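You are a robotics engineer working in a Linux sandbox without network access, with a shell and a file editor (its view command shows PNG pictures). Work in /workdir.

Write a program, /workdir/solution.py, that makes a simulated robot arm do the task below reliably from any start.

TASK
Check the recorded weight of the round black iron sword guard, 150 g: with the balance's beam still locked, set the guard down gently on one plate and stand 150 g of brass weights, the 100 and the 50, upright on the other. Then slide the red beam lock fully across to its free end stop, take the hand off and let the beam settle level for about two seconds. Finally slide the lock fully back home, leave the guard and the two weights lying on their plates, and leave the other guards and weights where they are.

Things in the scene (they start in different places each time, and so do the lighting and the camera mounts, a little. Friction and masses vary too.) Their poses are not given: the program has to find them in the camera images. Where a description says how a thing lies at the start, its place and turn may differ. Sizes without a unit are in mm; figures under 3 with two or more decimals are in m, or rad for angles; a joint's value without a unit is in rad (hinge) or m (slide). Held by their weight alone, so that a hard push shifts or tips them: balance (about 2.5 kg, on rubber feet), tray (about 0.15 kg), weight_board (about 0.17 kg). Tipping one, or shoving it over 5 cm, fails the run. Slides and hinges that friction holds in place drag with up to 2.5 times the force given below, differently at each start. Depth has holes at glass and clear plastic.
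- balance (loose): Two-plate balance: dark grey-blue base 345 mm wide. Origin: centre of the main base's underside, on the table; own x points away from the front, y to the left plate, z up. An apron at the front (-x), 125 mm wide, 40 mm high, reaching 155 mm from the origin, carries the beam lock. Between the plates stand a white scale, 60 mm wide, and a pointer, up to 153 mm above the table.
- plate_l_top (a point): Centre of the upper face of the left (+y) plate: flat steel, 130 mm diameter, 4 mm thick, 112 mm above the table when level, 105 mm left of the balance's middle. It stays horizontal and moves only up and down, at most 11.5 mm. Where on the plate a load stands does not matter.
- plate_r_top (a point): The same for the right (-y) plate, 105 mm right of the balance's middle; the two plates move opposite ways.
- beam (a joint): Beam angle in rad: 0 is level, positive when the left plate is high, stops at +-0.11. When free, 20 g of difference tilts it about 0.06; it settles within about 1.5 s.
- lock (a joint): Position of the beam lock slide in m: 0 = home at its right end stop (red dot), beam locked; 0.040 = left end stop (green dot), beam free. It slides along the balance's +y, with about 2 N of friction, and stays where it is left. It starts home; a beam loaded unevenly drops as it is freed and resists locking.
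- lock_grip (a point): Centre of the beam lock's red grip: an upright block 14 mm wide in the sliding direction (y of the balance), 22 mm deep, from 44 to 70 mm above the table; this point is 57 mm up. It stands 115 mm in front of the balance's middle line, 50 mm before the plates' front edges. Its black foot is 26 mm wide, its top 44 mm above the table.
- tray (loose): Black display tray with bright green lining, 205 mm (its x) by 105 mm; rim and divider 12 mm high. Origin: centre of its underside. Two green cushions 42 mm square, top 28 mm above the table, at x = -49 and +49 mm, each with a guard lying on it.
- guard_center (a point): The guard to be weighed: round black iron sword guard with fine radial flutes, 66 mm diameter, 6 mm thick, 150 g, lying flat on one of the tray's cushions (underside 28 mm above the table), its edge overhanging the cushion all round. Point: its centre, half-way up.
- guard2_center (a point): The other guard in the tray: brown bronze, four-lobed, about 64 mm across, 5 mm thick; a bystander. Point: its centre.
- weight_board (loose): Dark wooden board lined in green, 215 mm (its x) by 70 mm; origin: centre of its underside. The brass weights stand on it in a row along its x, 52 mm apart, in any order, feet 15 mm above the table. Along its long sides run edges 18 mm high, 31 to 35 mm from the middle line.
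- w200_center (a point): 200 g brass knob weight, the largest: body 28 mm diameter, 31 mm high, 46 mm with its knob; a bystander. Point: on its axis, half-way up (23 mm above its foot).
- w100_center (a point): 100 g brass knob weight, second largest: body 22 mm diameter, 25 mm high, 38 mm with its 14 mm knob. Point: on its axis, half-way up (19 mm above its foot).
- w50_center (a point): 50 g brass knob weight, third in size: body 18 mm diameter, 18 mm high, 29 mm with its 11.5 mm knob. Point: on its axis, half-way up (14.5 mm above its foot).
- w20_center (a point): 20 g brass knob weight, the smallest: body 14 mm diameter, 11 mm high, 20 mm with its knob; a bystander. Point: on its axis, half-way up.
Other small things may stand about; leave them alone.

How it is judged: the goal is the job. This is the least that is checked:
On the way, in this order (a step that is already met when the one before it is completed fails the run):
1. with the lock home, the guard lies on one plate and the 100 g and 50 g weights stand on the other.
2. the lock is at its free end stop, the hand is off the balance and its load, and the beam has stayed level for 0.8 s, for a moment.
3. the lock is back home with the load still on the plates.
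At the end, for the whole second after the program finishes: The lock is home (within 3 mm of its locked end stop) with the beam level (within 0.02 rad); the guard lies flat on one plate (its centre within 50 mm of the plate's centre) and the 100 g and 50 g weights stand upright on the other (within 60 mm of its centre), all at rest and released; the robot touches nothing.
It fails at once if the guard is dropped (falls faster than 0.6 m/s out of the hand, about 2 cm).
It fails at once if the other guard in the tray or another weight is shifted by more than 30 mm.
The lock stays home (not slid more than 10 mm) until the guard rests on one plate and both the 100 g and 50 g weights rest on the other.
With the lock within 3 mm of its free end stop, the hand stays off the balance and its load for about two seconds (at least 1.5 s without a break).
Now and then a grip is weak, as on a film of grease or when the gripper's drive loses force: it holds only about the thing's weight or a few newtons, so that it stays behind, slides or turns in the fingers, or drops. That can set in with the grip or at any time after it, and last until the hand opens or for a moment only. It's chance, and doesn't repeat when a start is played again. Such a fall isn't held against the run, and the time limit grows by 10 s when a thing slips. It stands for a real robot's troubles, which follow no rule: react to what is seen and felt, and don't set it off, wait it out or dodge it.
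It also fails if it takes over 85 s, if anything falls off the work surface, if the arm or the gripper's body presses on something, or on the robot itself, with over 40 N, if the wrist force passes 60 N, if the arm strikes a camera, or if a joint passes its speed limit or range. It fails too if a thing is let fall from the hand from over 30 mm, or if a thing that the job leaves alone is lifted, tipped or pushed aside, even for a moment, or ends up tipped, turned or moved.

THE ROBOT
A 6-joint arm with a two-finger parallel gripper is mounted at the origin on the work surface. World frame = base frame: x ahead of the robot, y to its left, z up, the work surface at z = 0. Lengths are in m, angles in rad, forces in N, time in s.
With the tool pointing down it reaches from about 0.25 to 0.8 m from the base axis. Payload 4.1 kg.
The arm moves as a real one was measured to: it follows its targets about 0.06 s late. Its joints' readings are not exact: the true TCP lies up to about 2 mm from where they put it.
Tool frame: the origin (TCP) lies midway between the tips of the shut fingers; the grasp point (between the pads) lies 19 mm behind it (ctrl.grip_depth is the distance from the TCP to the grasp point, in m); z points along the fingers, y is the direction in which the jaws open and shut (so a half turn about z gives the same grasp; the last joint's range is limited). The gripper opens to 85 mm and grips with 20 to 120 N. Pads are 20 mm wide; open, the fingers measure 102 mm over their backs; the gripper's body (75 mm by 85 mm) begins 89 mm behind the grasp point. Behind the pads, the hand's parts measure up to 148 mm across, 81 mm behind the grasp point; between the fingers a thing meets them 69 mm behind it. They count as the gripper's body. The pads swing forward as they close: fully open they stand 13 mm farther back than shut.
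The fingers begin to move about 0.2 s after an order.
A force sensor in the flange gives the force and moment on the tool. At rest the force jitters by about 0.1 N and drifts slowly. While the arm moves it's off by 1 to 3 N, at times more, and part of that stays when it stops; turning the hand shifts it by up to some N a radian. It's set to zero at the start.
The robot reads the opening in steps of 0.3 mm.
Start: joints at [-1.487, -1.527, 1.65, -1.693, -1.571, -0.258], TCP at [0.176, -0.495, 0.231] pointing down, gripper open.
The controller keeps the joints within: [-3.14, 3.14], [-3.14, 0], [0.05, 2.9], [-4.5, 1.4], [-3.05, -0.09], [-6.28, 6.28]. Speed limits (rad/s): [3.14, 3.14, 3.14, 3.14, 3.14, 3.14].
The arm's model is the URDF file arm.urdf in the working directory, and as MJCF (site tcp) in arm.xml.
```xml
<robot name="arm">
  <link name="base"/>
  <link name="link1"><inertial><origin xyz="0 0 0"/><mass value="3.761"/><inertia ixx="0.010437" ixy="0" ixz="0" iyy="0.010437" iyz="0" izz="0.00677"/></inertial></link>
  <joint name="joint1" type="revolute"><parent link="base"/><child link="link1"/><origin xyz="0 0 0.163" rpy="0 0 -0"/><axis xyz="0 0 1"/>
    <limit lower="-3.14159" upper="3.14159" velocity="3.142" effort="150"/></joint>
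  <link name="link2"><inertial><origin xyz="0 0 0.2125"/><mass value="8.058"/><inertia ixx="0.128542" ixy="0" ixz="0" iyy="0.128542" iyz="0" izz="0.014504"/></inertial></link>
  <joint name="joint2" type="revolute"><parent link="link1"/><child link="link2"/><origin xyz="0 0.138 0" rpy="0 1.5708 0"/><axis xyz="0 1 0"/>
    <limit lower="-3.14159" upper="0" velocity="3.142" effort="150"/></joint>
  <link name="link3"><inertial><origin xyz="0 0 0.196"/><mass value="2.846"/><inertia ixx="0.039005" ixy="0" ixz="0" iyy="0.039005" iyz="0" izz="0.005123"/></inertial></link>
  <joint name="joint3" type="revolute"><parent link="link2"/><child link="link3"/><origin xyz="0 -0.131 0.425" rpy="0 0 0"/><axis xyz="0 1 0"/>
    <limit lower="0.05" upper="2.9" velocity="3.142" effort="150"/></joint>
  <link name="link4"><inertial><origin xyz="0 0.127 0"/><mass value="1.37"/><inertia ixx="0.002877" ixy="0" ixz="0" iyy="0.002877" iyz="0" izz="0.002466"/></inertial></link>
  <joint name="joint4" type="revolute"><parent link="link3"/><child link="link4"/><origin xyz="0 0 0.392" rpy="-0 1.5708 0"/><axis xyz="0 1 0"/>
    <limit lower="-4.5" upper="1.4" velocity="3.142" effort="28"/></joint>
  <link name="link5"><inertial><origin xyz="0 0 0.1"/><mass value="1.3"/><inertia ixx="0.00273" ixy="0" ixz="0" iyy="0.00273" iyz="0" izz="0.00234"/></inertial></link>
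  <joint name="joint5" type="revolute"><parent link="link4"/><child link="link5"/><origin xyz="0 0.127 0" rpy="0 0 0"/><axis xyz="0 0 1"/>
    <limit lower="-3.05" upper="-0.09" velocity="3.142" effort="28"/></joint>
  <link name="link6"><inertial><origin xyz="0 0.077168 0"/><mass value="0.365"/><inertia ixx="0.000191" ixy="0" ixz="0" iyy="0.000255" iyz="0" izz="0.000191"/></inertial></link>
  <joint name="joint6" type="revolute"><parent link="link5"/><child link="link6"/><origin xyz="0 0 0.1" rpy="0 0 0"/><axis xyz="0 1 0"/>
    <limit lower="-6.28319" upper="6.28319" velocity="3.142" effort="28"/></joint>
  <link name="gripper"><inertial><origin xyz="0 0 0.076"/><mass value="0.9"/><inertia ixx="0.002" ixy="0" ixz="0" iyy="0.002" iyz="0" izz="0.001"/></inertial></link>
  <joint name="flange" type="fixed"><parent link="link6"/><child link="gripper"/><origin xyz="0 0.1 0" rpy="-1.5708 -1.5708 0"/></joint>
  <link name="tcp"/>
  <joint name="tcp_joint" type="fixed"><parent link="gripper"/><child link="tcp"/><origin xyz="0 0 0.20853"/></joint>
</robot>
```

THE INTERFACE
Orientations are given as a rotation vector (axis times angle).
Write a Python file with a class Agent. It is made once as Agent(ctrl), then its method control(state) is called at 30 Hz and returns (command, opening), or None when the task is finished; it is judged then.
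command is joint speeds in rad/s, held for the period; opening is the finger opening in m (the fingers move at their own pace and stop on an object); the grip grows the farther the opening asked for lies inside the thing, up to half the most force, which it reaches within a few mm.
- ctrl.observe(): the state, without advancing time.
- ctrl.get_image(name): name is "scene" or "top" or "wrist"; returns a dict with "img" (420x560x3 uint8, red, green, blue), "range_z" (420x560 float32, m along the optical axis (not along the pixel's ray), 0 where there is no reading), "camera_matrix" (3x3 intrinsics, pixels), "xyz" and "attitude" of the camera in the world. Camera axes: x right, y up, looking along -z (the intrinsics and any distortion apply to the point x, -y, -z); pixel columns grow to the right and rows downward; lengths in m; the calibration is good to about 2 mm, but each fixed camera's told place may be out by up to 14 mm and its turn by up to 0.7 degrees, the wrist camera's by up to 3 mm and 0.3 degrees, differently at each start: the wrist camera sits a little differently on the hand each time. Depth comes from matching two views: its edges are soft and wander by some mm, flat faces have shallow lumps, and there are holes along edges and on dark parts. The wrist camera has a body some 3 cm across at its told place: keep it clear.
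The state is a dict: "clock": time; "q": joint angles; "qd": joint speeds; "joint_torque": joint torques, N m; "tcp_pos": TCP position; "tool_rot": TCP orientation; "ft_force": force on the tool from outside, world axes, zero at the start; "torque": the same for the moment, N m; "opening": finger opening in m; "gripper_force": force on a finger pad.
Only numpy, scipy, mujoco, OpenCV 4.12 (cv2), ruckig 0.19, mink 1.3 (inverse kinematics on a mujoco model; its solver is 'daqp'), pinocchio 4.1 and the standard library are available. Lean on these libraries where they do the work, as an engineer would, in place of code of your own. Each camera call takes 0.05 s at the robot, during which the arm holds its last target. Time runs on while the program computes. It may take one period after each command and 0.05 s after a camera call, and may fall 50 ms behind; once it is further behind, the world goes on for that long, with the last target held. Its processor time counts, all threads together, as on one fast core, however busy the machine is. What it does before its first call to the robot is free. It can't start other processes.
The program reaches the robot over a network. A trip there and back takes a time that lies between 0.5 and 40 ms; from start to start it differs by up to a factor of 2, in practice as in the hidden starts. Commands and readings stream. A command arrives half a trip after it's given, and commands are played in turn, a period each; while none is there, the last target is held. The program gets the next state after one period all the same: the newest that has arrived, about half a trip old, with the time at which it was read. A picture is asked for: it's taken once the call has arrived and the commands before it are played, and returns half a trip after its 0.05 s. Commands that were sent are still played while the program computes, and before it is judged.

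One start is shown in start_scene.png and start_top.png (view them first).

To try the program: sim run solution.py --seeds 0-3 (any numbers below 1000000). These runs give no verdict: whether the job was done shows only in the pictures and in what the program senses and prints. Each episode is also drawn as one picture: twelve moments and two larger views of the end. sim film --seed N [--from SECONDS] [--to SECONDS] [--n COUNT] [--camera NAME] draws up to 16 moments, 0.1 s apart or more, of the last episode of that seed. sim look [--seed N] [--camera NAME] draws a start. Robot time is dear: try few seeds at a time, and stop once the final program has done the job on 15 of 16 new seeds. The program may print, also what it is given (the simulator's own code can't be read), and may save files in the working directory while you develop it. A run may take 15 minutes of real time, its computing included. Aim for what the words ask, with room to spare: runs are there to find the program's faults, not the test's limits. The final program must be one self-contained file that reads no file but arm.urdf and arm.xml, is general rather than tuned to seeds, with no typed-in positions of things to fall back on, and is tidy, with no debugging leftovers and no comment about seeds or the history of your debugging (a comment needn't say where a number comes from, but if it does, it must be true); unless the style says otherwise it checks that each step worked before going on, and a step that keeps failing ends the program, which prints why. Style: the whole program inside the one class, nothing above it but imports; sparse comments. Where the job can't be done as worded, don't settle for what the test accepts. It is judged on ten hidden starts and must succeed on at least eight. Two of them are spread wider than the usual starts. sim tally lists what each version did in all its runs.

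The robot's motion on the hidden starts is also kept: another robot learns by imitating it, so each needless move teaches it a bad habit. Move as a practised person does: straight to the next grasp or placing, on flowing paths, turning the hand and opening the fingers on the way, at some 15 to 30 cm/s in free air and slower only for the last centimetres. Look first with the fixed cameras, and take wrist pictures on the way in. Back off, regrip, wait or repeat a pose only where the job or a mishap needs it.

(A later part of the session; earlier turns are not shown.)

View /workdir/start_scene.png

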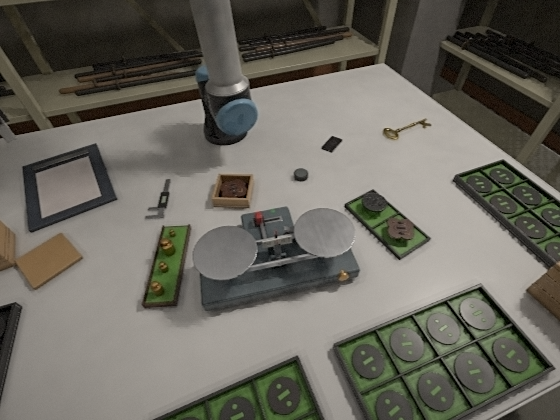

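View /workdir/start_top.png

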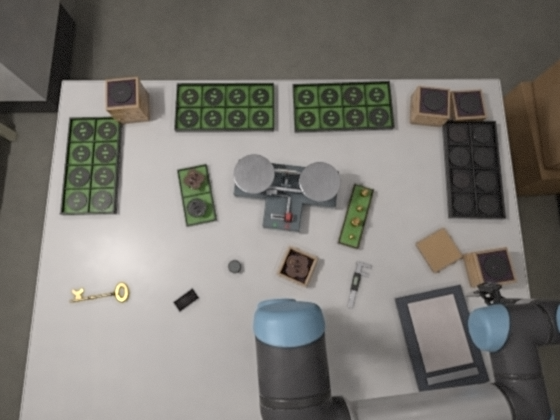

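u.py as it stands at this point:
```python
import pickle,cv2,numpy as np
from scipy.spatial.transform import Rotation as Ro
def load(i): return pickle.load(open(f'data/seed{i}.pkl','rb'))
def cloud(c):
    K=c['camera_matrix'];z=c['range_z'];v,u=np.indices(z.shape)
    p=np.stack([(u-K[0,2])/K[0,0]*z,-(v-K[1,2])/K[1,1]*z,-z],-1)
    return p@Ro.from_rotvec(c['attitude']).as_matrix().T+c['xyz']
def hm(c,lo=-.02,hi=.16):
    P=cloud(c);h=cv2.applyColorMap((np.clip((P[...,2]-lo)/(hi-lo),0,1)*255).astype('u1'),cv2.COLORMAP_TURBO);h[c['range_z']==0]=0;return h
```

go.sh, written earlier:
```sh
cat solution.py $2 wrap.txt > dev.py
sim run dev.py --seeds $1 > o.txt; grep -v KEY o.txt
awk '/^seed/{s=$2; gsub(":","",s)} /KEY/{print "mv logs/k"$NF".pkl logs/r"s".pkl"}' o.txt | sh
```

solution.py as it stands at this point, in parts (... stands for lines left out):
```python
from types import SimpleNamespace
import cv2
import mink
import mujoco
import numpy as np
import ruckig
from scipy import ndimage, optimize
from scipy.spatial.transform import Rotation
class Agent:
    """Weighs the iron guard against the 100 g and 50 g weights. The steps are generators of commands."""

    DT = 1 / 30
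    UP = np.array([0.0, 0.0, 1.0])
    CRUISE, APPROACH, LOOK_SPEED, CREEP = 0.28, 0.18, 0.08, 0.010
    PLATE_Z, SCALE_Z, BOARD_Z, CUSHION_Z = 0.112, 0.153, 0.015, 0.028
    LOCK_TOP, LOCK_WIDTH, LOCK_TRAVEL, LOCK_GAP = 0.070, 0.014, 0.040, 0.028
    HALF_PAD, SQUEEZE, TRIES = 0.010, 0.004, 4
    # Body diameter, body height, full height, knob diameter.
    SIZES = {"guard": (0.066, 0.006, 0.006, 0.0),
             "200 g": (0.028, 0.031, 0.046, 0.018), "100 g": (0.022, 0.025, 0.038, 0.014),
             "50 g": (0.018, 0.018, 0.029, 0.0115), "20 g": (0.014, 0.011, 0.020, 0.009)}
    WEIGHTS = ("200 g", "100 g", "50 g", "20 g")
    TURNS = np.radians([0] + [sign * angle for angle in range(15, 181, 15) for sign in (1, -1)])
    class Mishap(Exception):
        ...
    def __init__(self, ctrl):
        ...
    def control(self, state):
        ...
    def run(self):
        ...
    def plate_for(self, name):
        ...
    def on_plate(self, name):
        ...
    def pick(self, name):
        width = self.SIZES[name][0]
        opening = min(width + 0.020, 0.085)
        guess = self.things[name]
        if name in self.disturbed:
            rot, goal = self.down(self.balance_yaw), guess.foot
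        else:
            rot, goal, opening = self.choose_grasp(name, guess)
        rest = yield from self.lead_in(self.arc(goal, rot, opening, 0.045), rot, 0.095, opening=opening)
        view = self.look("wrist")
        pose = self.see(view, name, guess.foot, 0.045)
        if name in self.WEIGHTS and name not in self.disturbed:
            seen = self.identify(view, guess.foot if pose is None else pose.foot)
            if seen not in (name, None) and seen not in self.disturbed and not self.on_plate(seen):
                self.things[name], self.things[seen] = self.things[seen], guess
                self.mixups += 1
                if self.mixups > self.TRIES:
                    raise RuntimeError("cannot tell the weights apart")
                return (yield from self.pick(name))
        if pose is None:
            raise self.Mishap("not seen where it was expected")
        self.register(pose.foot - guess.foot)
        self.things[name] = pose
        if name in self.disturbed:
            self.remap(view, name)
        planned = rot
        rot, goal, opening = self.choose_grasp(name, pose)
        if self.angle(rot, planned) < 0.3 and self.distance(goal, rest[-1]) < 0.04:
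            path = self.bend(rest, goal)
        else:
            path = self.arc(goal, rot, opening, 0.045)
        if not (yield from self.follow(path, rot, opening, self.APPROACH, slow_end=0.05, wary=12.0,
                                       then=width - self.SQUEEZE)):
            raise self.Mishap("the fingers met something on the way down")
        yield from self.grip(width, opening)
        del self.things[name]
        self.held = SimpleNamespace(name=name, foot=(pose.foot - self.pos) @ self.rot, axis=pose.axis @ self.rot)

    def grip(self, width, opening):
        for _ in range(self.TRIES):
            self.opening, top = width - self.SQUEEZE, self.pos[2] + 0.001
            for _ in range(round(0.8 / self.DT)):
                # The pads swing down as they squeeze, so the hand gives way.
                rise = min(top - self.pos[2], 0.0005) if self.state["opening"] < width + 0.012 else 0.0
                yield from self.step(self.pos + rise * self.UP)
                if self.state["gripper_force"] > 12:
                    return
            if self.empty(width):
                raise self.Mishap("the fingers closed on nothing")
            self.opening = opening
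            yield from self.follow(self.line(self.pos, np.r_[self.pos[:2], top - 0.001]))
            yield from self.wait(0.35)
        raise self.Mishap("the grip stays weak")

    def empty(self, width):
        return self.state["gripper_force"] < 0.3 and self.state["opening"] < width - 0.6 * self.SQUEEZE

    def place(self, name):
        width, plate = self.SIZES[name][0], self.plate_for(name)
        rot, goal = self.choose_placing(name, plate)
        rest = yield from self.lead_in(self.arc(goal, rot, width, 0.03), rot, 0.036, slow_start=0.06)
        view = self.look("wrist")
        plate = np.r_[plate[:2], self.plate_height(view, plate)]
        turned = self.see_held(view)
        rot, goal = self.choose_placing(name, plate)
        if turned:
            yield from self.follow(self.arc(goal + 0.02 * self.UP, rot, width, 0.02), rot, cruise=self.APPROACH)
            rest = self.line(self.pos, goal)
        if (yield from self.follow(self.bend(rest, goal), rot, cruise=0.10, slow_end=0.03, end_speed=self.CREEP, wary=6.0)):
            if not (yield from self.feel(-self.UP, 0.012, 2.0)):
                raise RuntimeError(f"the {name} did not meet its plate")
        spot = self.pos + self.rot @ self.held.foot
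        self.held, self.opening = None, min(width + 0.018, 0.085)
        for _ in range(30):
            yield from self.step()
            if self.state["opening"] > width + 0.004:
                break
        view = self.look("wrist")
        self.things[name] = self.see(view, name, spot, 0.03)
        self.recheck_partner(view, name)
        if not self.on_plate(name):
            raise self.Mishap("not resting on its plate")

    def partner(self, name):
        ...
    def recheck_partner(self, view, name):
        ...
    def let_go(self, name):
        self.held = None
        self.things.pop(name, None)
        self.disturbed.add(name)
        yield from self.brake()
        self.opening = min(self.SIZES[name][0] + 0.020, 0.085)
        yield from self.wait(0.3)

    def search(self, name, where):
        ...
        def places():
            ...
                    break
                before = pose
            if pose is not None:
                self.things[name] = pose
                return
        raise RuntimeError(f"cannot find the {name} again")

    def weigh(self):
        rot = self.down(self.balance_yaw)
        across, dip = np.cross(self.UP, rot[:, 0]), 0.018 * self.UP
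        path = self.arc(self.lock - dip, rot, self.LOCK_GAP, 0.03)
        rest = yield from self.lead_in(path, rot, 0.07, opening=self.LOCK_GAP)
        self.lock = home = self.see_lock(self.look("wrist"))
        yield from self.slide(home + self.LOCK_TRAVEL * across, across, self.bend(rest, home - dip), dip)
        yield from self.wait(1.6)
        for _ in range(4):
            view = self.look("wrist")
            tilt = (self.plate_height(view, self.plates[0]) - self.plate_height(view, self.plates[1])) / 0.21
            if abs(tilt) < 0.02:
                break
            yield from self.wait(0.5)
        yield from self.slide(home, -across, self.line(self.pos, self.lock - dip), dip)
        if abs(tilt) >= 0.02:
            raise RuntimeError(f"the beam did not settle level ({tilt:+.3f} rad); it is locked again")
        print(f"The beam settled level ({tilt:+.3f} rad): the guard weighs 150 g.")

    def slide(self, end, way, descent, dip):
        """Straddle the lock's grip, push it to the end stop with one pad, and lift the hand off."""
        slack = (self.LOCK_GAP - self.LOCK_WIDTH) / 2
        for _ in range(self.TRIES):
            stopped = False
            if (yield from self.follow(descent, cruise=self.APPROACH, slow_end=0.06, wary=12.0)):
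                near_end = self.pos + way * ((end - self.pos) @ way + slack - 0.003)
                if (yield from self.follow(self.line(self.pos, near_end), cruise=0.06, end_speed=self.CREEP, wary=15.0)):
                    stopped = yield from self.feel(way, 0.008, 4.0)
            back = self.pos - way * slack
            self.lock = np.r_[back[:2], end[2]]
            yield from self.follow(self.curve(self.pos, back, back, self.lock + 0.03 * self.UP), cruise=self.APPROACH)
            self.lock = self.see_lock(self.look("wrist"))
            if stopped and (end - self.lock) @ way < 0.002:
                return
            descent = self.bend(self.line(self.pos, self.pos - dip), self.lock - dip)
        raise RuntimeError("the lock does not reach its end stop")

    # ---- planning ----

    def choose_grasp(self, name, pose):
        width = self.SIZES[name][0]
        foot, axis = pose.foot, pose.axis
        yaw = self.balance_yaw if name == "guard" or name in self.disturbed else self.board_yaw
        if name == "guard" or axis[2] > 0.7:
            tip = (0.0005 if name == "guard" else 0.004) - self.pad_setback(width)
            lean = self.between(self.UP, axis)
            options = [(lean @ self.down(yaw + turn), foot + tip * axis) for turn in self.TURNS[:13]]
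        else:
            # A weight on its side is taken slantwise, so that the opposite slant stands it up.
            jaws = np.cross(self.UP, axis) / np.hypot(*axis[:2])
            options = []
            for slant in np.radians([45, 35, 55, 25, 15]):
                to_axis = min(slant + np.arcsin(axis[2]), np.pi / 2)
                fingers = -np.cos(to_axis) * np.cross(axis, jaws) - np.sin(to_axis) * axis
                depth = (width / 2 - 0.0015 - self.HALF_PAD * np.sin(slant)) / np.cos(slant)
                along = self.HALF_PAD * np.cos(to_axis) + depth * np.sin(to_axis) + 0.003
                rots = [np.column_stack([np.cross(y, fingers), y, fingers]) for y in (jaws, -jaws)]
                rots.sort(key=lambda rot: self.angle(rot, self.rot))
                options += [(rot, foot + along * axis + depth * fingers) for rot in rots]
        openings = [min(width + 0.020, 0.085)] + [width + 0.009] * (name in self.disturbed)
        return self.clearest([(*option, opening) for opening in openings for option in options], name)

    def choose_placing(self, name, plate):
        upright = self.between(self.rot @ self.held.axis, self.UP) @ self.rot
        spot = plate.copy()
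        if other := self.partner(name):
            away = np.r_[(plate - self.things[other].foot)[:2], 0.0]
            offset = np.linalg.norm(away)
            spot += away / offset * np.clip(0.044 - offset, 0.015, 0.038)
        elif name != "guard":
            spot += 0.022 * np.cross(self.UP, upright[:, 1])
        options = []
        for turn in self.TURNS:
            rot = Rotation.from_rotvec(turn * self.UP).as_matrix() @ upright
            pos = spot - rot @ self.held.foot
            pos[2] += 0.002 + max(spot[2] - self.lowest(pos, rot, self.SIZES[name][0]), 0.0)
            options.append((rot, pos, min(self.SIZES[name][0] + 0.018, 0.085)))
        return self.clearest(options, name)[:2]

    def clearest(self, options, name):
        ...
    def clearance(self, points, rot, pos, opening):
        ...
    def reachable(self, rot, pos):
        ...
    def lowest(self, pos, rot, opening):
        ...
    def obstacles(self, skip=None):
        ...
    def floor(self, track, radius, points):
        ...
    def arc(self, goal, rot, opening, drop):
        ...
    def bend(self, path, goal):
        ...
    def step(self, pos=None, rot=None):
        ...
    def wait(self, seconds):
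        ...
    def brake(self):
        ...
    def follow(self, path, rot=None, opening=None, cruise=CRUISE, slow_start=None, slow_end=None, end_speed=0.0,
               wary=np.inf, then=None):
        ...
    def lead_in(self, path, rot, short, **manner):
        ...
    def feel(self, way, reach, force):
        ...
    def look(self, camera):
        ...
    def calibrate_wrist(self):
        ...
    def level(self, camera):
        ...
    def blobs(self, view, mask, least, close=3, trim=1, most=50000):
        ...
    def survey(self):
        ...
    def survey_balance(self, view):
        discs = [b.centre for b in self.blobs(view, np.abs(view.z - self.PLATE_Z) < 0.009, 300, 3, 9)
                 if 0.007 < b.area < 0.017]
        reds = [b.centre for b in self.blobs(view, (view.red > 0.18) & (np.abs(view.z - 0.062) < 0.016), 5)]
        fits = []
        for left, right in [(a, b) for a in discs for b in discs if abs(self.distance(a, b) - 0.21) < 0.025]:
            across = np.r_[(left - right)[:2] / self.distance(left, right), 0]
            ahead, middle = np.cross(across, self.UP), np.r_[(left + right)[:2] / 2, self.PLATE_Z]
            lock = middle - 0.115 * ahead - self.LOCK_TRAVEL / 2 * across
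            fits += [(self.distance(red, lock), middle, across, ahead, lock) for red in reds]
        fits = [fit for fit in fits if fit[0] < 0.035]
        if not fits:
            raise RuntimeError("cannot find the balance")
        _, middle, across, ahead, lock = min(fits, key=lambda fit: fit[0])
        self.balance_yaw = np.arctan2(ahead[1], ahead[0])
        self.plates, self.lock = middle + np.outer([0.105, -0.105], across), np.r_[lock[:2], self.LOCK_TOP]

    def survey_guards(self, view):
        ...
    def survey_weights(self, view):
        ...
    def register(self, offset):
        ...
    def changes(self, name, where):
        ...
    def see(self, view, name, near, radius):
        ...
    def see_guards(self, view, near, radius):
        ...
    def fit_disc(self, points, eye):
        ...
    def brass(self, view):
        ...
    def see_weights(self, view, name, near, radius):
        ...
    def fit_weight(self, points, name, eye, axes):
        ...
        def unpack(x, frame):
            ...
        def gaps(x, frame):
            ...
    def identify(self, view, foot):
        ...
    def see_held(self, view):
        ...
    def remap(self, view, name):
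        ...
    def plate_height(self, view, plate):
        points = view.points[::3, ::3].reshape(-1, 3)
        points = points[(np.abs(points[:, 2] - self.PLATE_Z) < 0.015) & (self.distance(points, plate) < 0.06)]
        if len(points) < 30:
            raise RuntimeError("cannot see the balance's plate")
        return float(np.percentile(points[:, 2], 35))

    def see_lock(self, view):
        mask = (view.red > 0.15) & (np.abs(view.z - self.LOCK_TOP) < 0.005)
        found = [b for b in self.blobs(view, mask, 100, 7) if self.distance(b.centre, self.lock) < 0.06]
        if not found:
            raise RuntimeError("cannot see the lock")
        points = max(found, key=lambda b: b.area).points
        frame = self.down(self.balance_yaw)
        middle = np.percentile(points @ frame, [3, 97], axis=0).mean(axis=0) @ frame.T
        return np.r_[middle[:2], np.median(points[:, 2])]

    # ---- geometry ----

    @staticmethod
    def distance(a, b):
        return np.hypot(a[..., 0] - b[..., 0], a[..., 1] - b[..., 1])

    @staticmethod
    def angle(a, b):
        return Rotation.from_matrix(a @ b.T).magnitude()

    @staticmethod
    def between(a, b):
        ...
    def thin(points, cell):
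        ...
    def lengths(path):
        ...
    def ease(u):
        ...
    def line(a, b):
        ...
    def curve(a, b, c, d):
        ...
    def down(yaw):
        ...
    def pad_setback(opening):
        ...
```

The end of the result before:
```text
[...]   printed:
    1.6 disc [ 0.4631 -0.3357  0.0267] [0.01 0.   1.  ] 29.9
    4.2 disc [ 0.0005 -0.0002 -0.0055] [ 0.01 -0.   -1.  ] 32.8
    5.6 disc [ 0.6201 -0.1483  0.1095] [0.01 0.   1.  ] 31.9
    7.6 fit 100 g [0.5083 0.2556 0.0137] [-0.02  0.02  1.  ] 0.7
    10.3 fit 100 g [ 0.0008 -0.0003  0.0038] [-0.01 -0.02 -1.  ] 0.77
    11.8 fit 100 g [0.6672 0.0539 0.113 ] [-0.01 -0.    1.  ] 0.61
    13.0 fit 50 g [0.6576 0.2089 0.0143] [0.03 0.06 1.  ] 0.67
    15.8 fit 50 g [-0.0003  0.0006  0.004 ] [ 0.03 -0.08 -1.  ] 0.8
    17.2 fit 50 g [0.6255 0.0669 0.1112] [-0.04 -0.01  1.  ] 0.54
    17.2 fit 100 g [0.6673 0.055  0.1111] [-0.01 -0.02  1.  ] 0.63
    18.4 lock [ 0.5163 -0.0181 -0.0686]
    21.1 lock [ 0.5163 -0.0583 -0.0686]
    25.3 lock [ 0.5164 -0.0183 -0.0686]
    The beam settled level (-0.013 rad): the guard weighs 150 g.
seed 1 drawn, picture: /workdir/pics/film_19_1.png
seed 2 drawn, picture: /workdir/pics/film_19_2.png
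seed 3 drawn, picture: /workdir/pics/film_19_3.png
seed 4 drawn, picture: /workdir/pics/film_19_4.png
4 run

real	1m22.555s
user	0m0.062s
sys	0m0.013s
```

```bash
cd /workdir; python pl.py 1 17 31; cp pics/p.png pics/p1.png; python pl.py 4
```

View /workdir/pics/p1.png

View /workdir/pics/p.png

```text
0.00 pick/lead_in/follow | 2.30 pick/follow | 3.17 pick/grip | 3.41 place/lead_in/follow | 4.78 place/follow | 5.34 place/feel | 5.81 place | 6.11 pick/lead_in/follow | 8.42 pick/follow | 9.25 pick/grip | 9.52 place/lead_in/follow | 11.05 place/follow | 11.62 place/feel | 11.99 place | 12.29 pick/lead_in/follow | 13.82 pick/follow | 14.67 pick/grip | 14.93 place/lead_in/follow | 16.43 place/follow | 17.00 place/feel | 17.60 place | 17.90 weigh/lead_in/follow | 19.11 weigh/slide/follow | 20.74 weigh/slide/feel | 21.54 weigh/slide/follow | 22.88 weigh/slide/feel | 23.72 weigh/slide/follow | 24.25 weigh/wait | 25.92 weigh/slide/follow | 27.56 weigh/slide/feel | 28.36 weigh/slide/follow | 29.56 weigh/slide/feel | 30.36 weigh/slide/follow | 30.89  | 0.00 pick/lead_in/follow | 1.64 pick/follow | 2.52 pick/grip | 2.78 place/lead_in/follow | 4.25 place/follow | 4.83 place/feel | 5.30 place | 5.60 pick/lead_in/follow | 7.64 pick/follow | 8.52 pick/grip | 8.78 place/lead_in/follow | 10.32 place/follow | 10.89 place/feel | 11.46 place | 11.76 pick/lead_in/follow | 13.01 pick/follow | 14.25 pick/grip | 14.52 place/lead_in/follow | 15.75 place/follow | 16.32 place/feel | 16.86 place | 17.16 weigh/lead_in/follow | 18.40 weigh/slide/follow | 20.05 weigh/slide/feel | 20.62 weigh/slide/follow | 21.15 weigh/wait | 22.82 weigh/slide/follow | 24.40 weigh/slide/feel | 24.80 weigh/slide/follow | 25.33  |
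```

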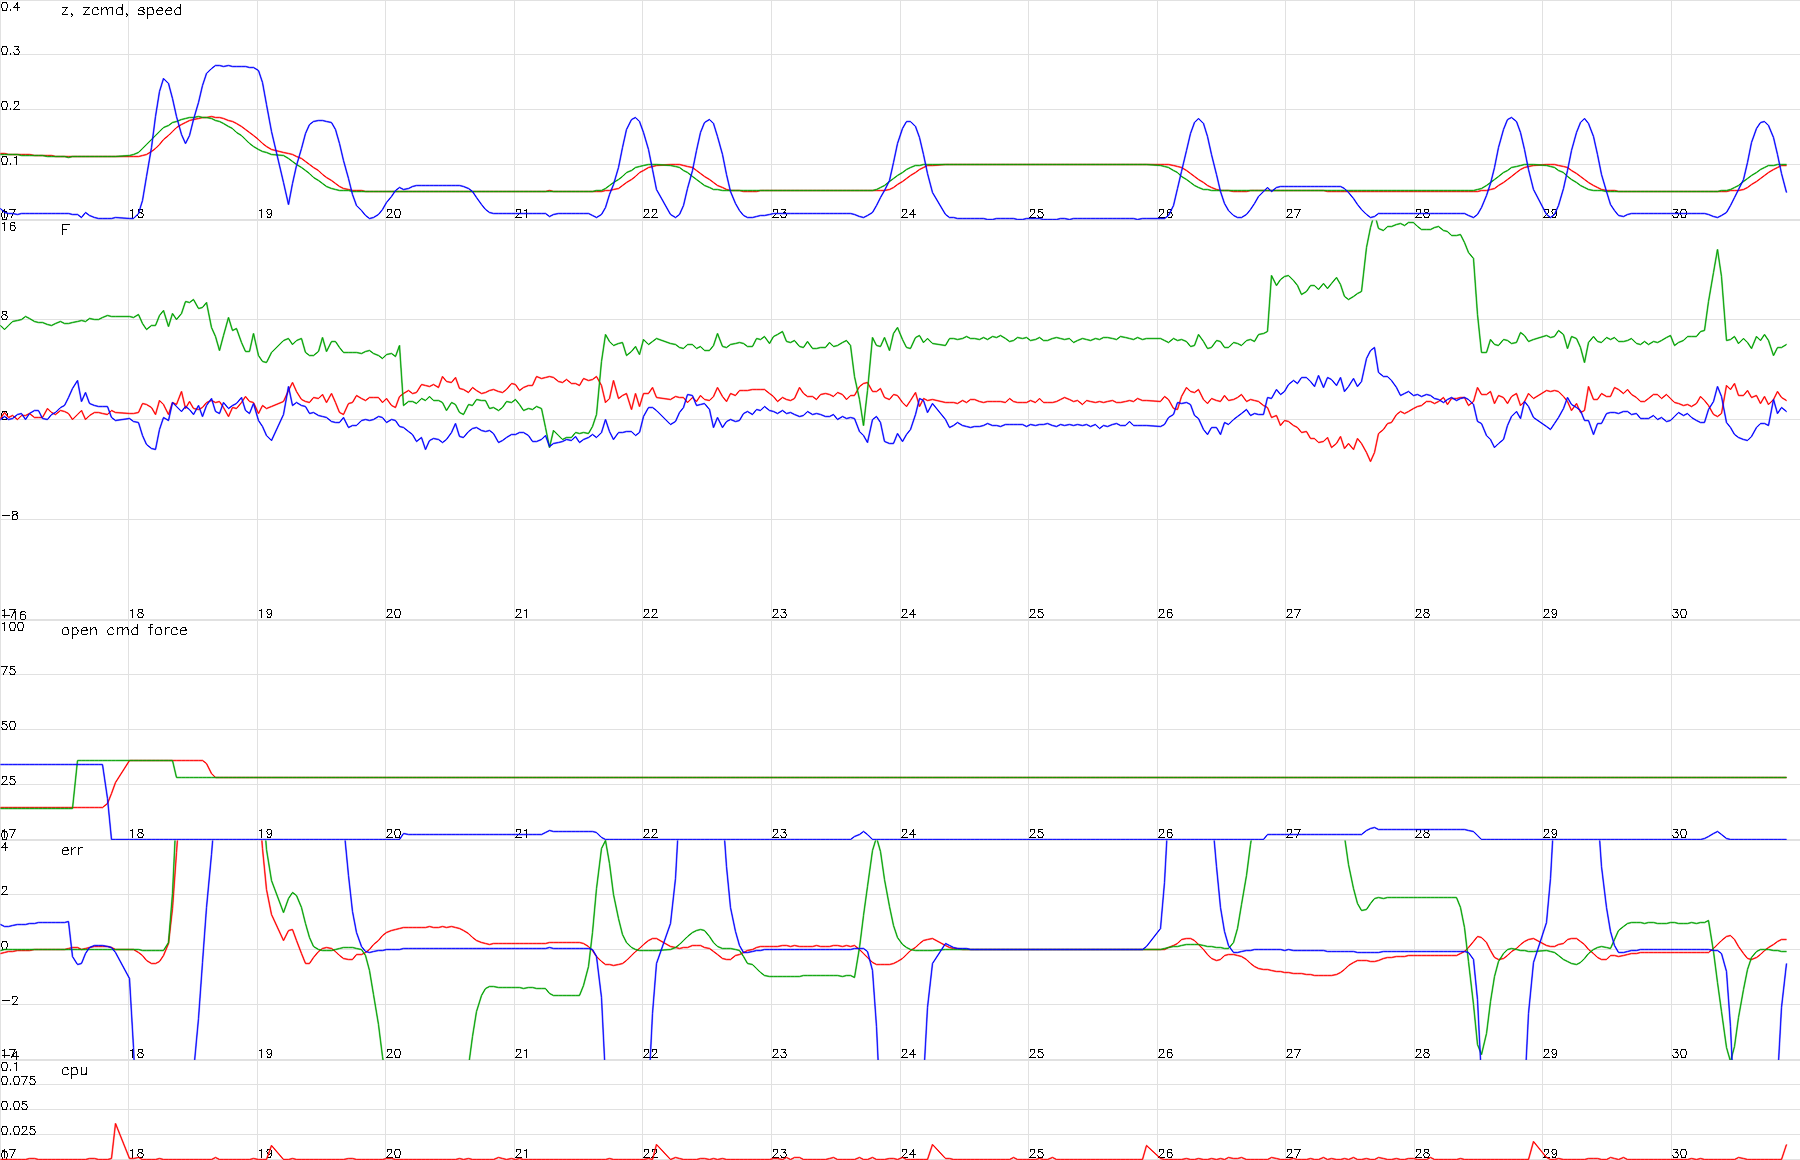

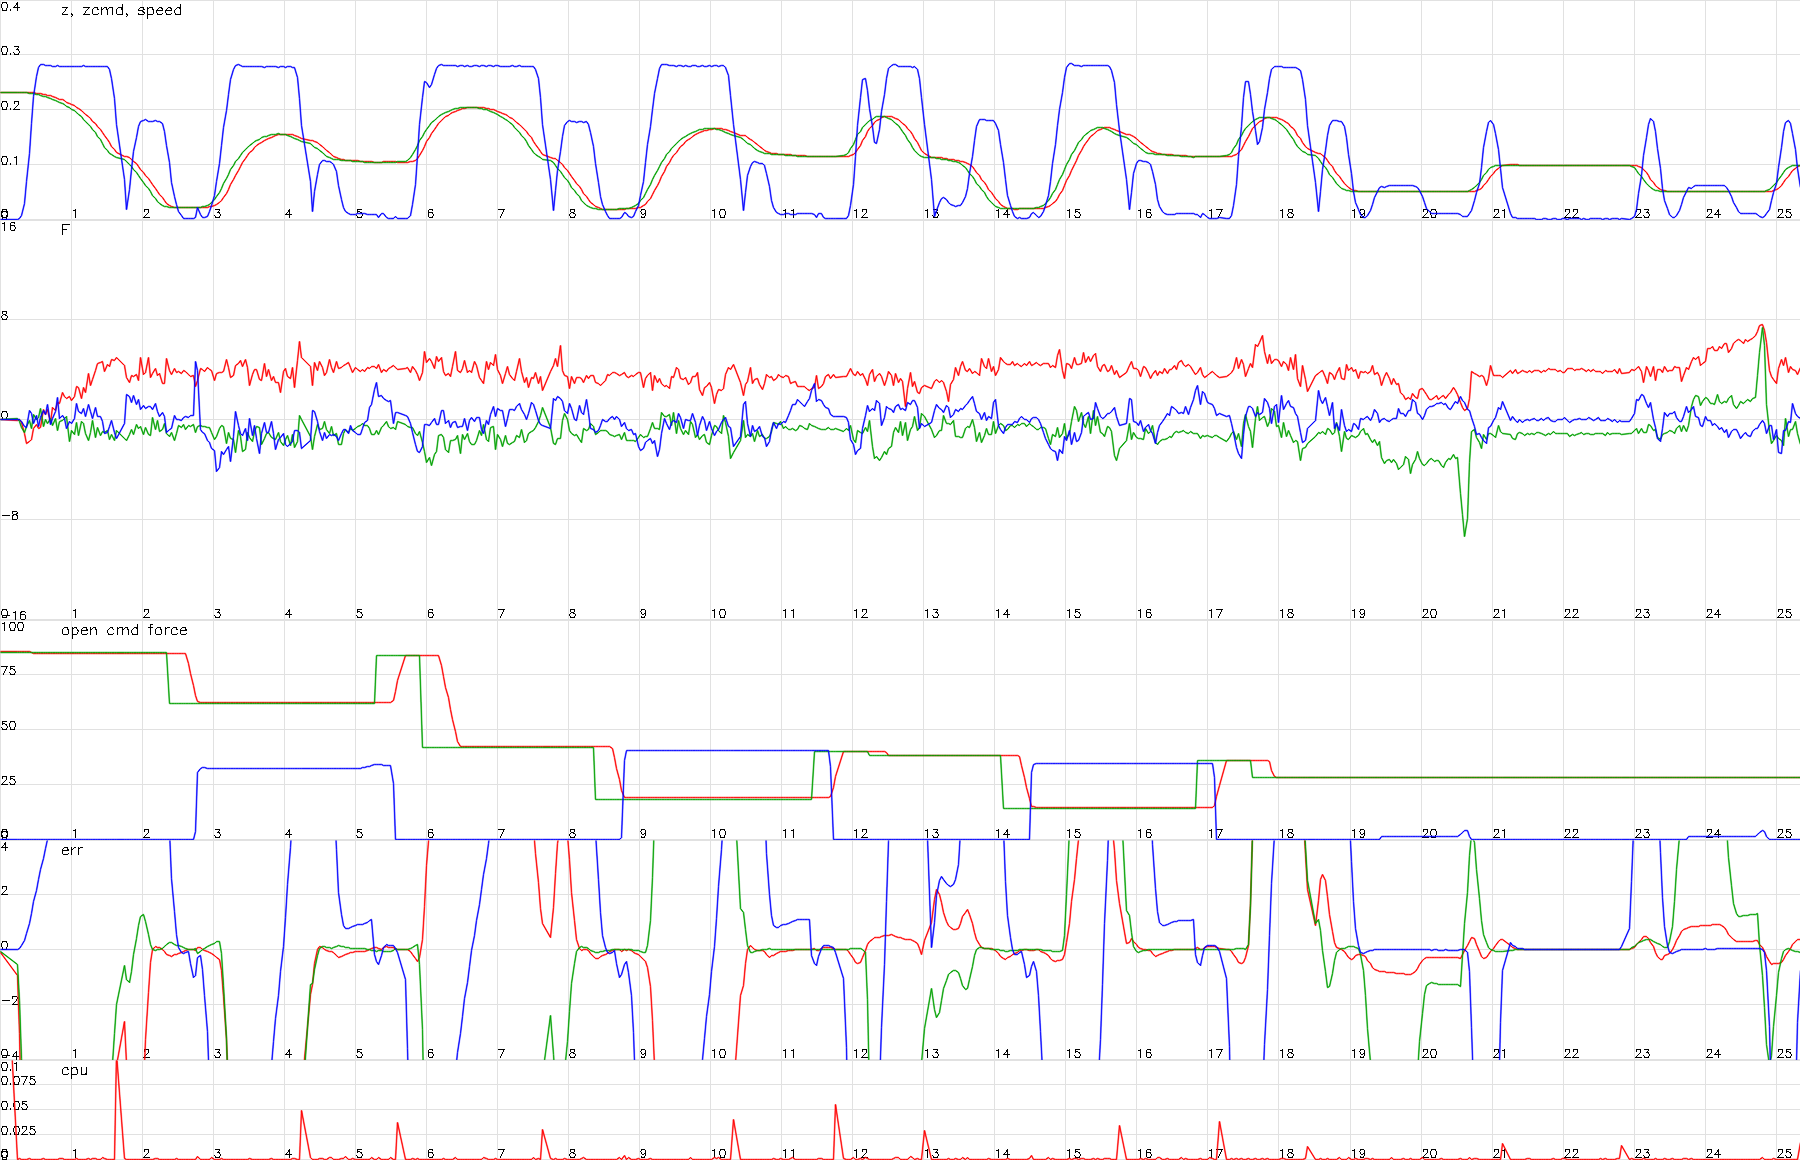

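```bash
cd /workdir; cat > t2.py <<'E'
from u import *
import solution,time
np.set_printoptions(precision=4,suppress=True)
for i in range(5):
    d=pickle.load(open(f'logs/r{i}.pkl','rb'));d0=load(i)
    class C:
        def get_image(s,n): return s.d if s.d else d0[n]
    c=C();c.d=None;a=solution.Agent(c);a.control(d0['st']);a.fixes=d['fixes']
    S=[s for s in d['shots'] if s[0]=='wrist'][10:]
    for s in S:
        c.d=s[2];v=a.look('wrist');L=a.see_lock(v);F=a.down(a.balance_yaw)
        out=[]
        for b in a.blobs(v,np.abs(v.z-.040)<.004,500,3,5):
            out.append(b.points)
        p=(np.vstack(out)-L)@F
        p=p[(abs(p[:,0])<.025)&(abs(p[:,1])<.1)]
        e=np.percentile(p[:,1],[.5,99.5]);print(i,round(s[1],1),e,round(e[1]-e[0],4),round(e.mean(),4))
E
python t2.py
```

```text
0 18.6 [-0.0796  0.0404] 0.12 -0.0196
0 23.1 [-0.04    0.0799] 0.1199 0.02
0 25.9 [-0.0795  0.0402] 0.1198 -0.0196
1 19.1 [-0.0796  0.04  ] 0.1197 -0.0198
1 22.1 [-0.0396  0.0797] 0.1193 0.02
1 24.2 [-0.0397  0.0797] 0.1193 0.02
1 25.9 [-0.0395  0.0801] 0.1196 0.0203
1 28.9 [-0.0796  0.0405] 0.12 -0.0196
1 30.9 [-0.0793  0.0403] 0.1196 -0.0195
2 19.0 [-0.0792  0.0404] 0.1196 -0.0194
2 21.8 [-0.0399  0.0801] 0.12 0.0201
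2 23.5 [-0.0399  0.0797] 0.1197 0.0199
2 26.0 [-0.0792  0.0404] 0.1196 -0.0194
3 17.9 [-0.0795  0.0406] 0.1201 -0.0194
3 20.6 [-0.0398  0.0806] 0.1204 0.0204
3 22.3 [-0.0398  0.0802] 0.12 0.0202
3 24.8 [-0.0798  0.0407] 0.1205 -0.0195
4 18.4 [-0.0795  0.0396] 0.1192 -0.0199
4 21.1 [-0.0397  0.08  ] 0.1197 0.0202
4 22.8 [-0.0396  0.0799] 0.1195 0.0201
4 25.3 [-0.0795  0.0397] 0.1192 -0.0199
```

```bash
cd /workdir; cat > ed.py <<'E'
import re
s=open('solution.py').read()
def rep(a,b):
    global s
    assert s.count(a)==1,(s.count(a),a)
    s=s.replace(a,b)
def between(a,b,new):
    global s
    i=s.index(a);j=s.index(b,i);s=s[:i]+new+s[j:]
E
cat > e1.py <<'E'
exec(open('ed.py').read())
between("    def weigh(self):","    # ---- planning",'''    def weigh(self):
        rot = self.down(self.balance_yaw)
        path = self.arc(self.lock, rot, self.LOCK_GAP, 0.03)
        rest = yield from self.lead_in(path, rot, 0.07, opening=self.LOCK_GAP)
        self.see_lock(self.look("wrist"))
        yield from self.slide(self.LOCK_TRAVEL, rest)
        yield from self.wait(1.5)
        for _ in range(self.TRIES):
            view = self.look("wrist")
            tilt = (self.plate_height(view, self.plates[0]) - self.plate_height(view, self.plates[1])) / 0.21
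            if abs(tilt) < 0.02:
                break
            yield from self.wait(0.5)
        yield from self.slide(0.0, self.line(self.pos, self.lock))
        if abs(tilt) >= 0.02:
            raise RuntimeError(f"the beam did not settle level ({tilt:+.3f} rad); it is locked again")
        print(f"The beam settled level ({tilt:+.3f} rad): the guard weighs 150 g.")

    def slide(self, end, descent):
        """Take the lock's grip, slide it to the end stop, and lift the hand off."""
        way = self.down(self.balance_yaw)[:, 1] * (-1 if end else 1)
        for _ in range(self.TRIES):
            try:
                yield from self.take(self.bend(descent, self.lock), self.rot, self.LOCK_WIDTH, self.LOCK_GAP)
                near_end = self.pos + way * max(abs(end - self.lock_value) - 0.002, 0.0)
                if (yield from self.follow(self.line(self.pos, near_end), cruise=0.07, end_speed=self.CREEP, wary=20.0)):
                    yield from self.feel(way, 0.005, 3.0)
            except self.Mishap as mishap:
                print(f"lock: {mishap}")
            yield from self.release(self.LOCK_WIDTH, self.LOCK_GAP)
            self.lock = np.r_[self.pos[:2], self.lock[2]]
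            yield from self.follow(self.line(self.pos, self.lock + 0.048 * self.UP), cruise=self.APPROACH)
            self.see_lock(self.look("wrist"))
            if abs(end - self.lock_value) < 0.002:
                return
            descent = self.line(self.pos, self.lock)
        raise RuntimeError("the lock does not reach its end stop")

''')
between("        planned = rot\n","    def grip(",'''        if name in self.disturbed or pose.axis[2] < 0.99:
            self.remap(view, name)
            planned = rot
            rot, goal, opening = self.choose_grasp(name, pose)
            if self.angle(rot, planned) > 0.3 or self.distance(goal, rest[-1]) > 0.03:
                rest = self.arc(goal, rot, opening, 0.045)
        else:
            goal = goal + offset
        yield from self.take(self.bend(rest, goal), rot, width, opening)
        del self.things[name]
        self.held = SimpleNamespace(name=name, foot=(pose.foot - self.pos) @ self.rot, axis=pose.axis @ self.rot)

''')
rep('''        self.register(pose.foot - guess.foot)
        self.things[name] = pose
        if name in self.disturbed:
            self.remap(view, name)
''','''        offset = pose.foot - guess.foot
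        self.register(offset)
        self.things[name] = pose
''')
rep('''    def grip(self, width, opening):
''','''    def take(self, path, rot, width, opening):
        """Come down on a thing of this width and grip it firmly."""
        if not (yield from self.follow(path, rot, opening, self.APPROACH, slow_end=0.05, wary=12.0,
                                       then=width - self.SQUEEZE)):
            raise self.Mishap("the fingers met something on the way down")
''')
rep('''        self.held, self.opening = None, min(width + 0.018, 0.085)
        for _ in range(30):
            yield from self.step()
            if self.state["opening"] > width + 0.004:
                break
''','''        yield from self.release(width, self.gap(name))
''')
rep('''    def empty(self, width):''','''    def release(self, width, opening):
        self.held, self.opening = None, opening
        for _ in range(round(1.0 / self.DT)):
            yield from self.step()
            if self.state["opening"] > width + 0.004:
                return
        raise RuntimeError("the fingers do not open")

    def gap(self, name):
        return min(self.SIZES[name][0] + 0.020, 0.085)

    def empty(self, width):''')
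rep("opening = min(width + 0.020, 0.085)\n","opening = self.gap(name)\n")
rep("self.opening = min(self.SIZES[name][0] + 0.020, 0.085)","self.opening = self.gap(name)")
rep("[min(width + 0.020, 0.085)]","[self.gap(name)]")
rep("min(self.SIZES[name][0] + 0.018, 0.085)","self.gap(name)")
rep("LOCK_TOP, LOCK_WIDTH, LOCK_TRAVEL, LOCK_GAP = 0.070, 0.014, 0.040, 0.028","LOCK_TOP, LOCK_DIP, LOCK_WIDTH, LOCK_TRAVEL, LOCK_GAP = 0.070, 0.018, 0.014, 0.040, 0.030")
rep('''        self.plates, self.lock = middle + np.outer([0.105, -0.105], across), np.r_[lock[:2], self.LOCK_TOP]
''','''        self.plates = middle + np.outer([0.105, -0.105], across)
        self.lock, self.lock_value = np.r_[lock[:2], self.LOCK_TOP - self.LOCK_DIP], 0.0
''')
between("    def see_lock(","    # ---- geometry",'''    def see_lock(self, view):
        """Find where to take the lock's grip, and how far it stands from home, measured on the apron."""
        mask = (view.red > 0.15) & (np.abs(view.z - self.LOCK_TOP) < 0.005)
        found = [b for b in self.blobs(view, mask, 100, 7) if self.distance(b.centre, self.lock) < 0.06]
        if not found:
            raise RuntimeError("cannot see the lock")
        frame, top = self.down(self.balance_yaw), max(found, key=lambda b: b.area).points
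        middle = frame @ np.percentile(top @ frame, [3, 97], axis=0).mean(axis=0)
        self.lock = np.r_[middle[:2], np.median(top[:, 2]) - self.LOCK_DIP]
        flat = cv2.morphologyEx(np.uint8(np.abs(view.z - 0.040) < 0.004), cv2.MORPH_OPEN, np.ones((3, 3), np.uint8))
        x, y, _ = ((view.points[flat > 0] - self.lock) @ frame).T
        sides = y[(np.abs(x - 0.01) < 0.025) & (np.abs(y) < 0.09)]
        if len(sides) < 500:
            raise RuntimeError("cannot see the balance's apron")
        self.lock_value = np.percentile(sides, [0.5, 99.5]).mean() + self.LOCK_TRAVEL / 2

''')
open('solution.py','w').write(s)
E
python e1.py
sed -i "s/print('%.1f lock' % s.state\['clock'\], (r @ s.down(s.balance_yaw)).round(4))/print('%.1f lock' % s.state['clock'], (s.lock @ s.down(s.balance_yaw)).round(4), round(s.lock_value,4))/" dbg.txt
cat dbg.txt > drop.txt; cat >> drop.txt <<'E'

_B = Agent
class Agent(_B):
    todo = None
    def control(s, st):
        if s.todo is None:
            s.rng = np.random.default_rng(); s.todo = dict(PLAN); s.since = None; s.until = -1
        out = _B.control(s, st)
        if s.held and s.held.name in s.todo:
            if s.since is None: s.since = st['clock']; s.delay = s.rng.uniform(*s.todo[s.held.name])
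            if st['clock'] - s.since > s.delay:
                print('%.1f DROP' % st['clock'], s.held.name, s.pos.round(3)); s.w = s.SIZES[s.held.name][0]
                del s.todo[s.held.name]; s.since = None; s.until = st['clock'] + 0.15
        if out is not None and st['clock'] < s.until: out = (out[0], s.w + 0.004)
        return out
E
(echo 'PLAN={"100 g":(0.3,0.9)}'; cat drop.txt) > d1.txt; sh go.sh 1 dbg.txt;  sh go.sh 5-6 d1.txt
```

```text
seed 1: ran (28.07 s)
  peaks (forces smoothed over 0.04 s; joint_speed as a share of its limit): {'wrist_N': 12.33, 'joint_speed': 0.22}
  printed:
    2.3 disc [ 0.6414 -0.2539  0.0279] [0.01 0.   1.  ] 30.1
    4.8 disc [ 0.0008 -0.0002 -0.0057] [ 0.01 -0.   -1.  ] 32.7
    6.1 disc [ 0.5533 -0.0439  0.1099] [0.01 0.   1.  ] 31.6
    8.4 fit 100 g [0.445  0.4131 0.0147] [-0.01 -0.04  1.  ] 0.74
    11.1 fit 100 g [ 0.0015 -0.0003  0.004 ] [ 0.01 -0.06 -1.  ] 0.72
    12.3 fit 100 g [0.5459 0.1775 0.1134] [-0.01 -0.03  1.  ] 0.55
    13.8 fit 50 g [0.4067 0.3816 0.0143] [-0.09 -0.03  1.  ] 0.73
    16.4 fit 50 g [ 0.001  -0.0013  0.004 ] [-0.02  0.06 -1.  ] 0.51
    17.9 fit 50 g [0.5095 0.1538 0.1116] [-0.04  0.03  1.  ] 0.52
    17.9 fit 100 g [0.5453 0.1779 0.1115] [-0.02 -0.03  1.  ] 0.66
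    19.1 lock [ 0.4297  0.0289 -0.051 ] 0.0
    22.1 lock [ 0.4297 -0.0131 -0.0512] 0.0383
    26.6 lock [ 0.4291  0.0274 -0.0511] 0.0005
    The beam settled level (-0.000 rad): the guard weighs 150 g.
seed 1 drawn, picture: /workdir/pics/film_20_1.png
1 run
seed 5: ran (33.67 s, 0.06 s of it while the program computed)
  peaks (forces smoothed over 0.04 s; joint_speed as a share of its limit): {'wrist_N': 11.74, 'joint_speed': 0.73}
  printed:
    1.6 fit 100 g [ 0.476  -0.3659  0.0144] [ 0.01 -0.    1.  ] 0.73
    3.5 DROP 100 g [ 0.514 -0.312  0.125]
    100 g: slipped out of the fingers
    5.0 fit 100 g [ 0.5714 -0.2176  0.0102] [0.36 0.93 0.  ] 0.71
    5.3 fit 100 g [ 0.5702 -0.2194  0.0104] [ 0.36  0.93 -0.04] 0.7
    5.8 fit 100 g [ 0.5702 -0.2182  0.0103] [ 0.4   0.92 -0.02] 0.6
    10.4 fit 100 g [-0.0131  0.0006 -0.0007] [ 0.91 -0.04 -0.42] 0.75
    11.8 fit 100 g [ 0.6839 -0.0393  0.1094] [0.05 0.07 1.  ] 1.17
    13.8 fit 50 g [ 0.5715 -0.3921  0.0148] [-0.06  0.03  1.  ] 0.64
    16.7 fit 50 g [0.0017 0.0006 0.0042] [-0.02 -0.08 -1.  ] 0.83
    17.9 fit 50 g [ 0.6525 -0.0646  0.1099] [-0.04  0.01  1.  ] 0.56
    17.9 fit 100 g [ 0.6846 -0.039   0.11  ] [-0.01  0.01  1.  ] 0.62
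    19.8 disc [0.5395 0.2609 0.0276] [0. 0. 1.] 30.2
    22.1 disc [-0.0003  0.0008 -0.0055] [-0.   -0.02 -1.  ] 33.0
    23.5 disc [0.6844 0.159  0.1134] [0.   0.01 1.  ] 31.8
    24.7 lock [ 0.5505 -0.0774 -0.0513] 0.0012
    27.6 lock [ 0.5506 -0.118  -0.0511] 0.0398
    32.2 lock [ 0.55   -0.0767 -0.0511] 0.0005
    The beam settled level (-0.012 rad): the guard weighs 150 g.
seed 6: ran (34.57 s)
  peaks (forces smoothed over 0.04 s; joint_speed as a share of its limit): {'wrist_N': 12.05, 'joint_speed': 0.64}
  printed:
    1.7 fit 100 g [ 0.4851 -0.3548  0.0147] [ 0. -0.  1.] 0.73
    3.5 DROP 100 g [ 0.51  -0.3    0.123]
    100 g: slipped out of the fingers
    5.0 fit 100 g [ 0.5568 -0.2064  0.0104] [ 0.56  0.83 -0.03] 0.58
    5.2 fit 100 g [ 0.5568 -0.2069  0.0102] [ 0.56  0.83 -0.02] 0.61
    5.8 fit 100 g [ 0.5575 -0.2067  0.0102] [0.54 0.84 0.  ] 0.56
    10.3 fit 100 g [-0.0131 -0.0004 -0.0016] [ 0.91  0.02 -0.41] 0.76
    11.6 fit 100 g [ 0.6273 -0.0092  0.1097] [0.01 0.   1.  ] 0.49
    13.7 fit 50 g [ 0.434  -0.3595  0.0146] [-0.   -0.04  1.  ] 0.65
    16.6 fit 50 g [0.0006 0.002  0.0037] [ 0.02 -0.16 -0.99] 0.65
    17.9 fit 50 g [ 0.5952 -0.0385  0.1108] [-0.02  0.02  1.  ] 0.52
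    17.9 fit 100 g [ 0.6269 -0.0098  0.1107] [-0.    0.02  1.  ] 0.59
    20.2 disc [0.4305 0.4315 0.0279] [0. 0. 1.] 30.4
    23.0 disc [ 0.0001  0.0001 -0.0059] [ 0. -0. -1.] 32.8
    24.4 disc [0.6191 0.1876 0.1139] [0. 0. 1.] 32.3
    25.6 lock [ 0.5038 -0.0772 -0.0515] 0.0002
    28.6 lock [ 0.5038 -0.1187 -0.0516] 0.04
    33.1 lock [ 0.5029 -0.0781 -0.0516] 0.0006
    The beam settled level (-0.007 rad): the guard weighs 150 g.
seed 5 drawn, picture: /workdir/pics/film_22_5.png
seed 6 drawn, picture: /workdir/pics/film_22_6.png
2 run
```

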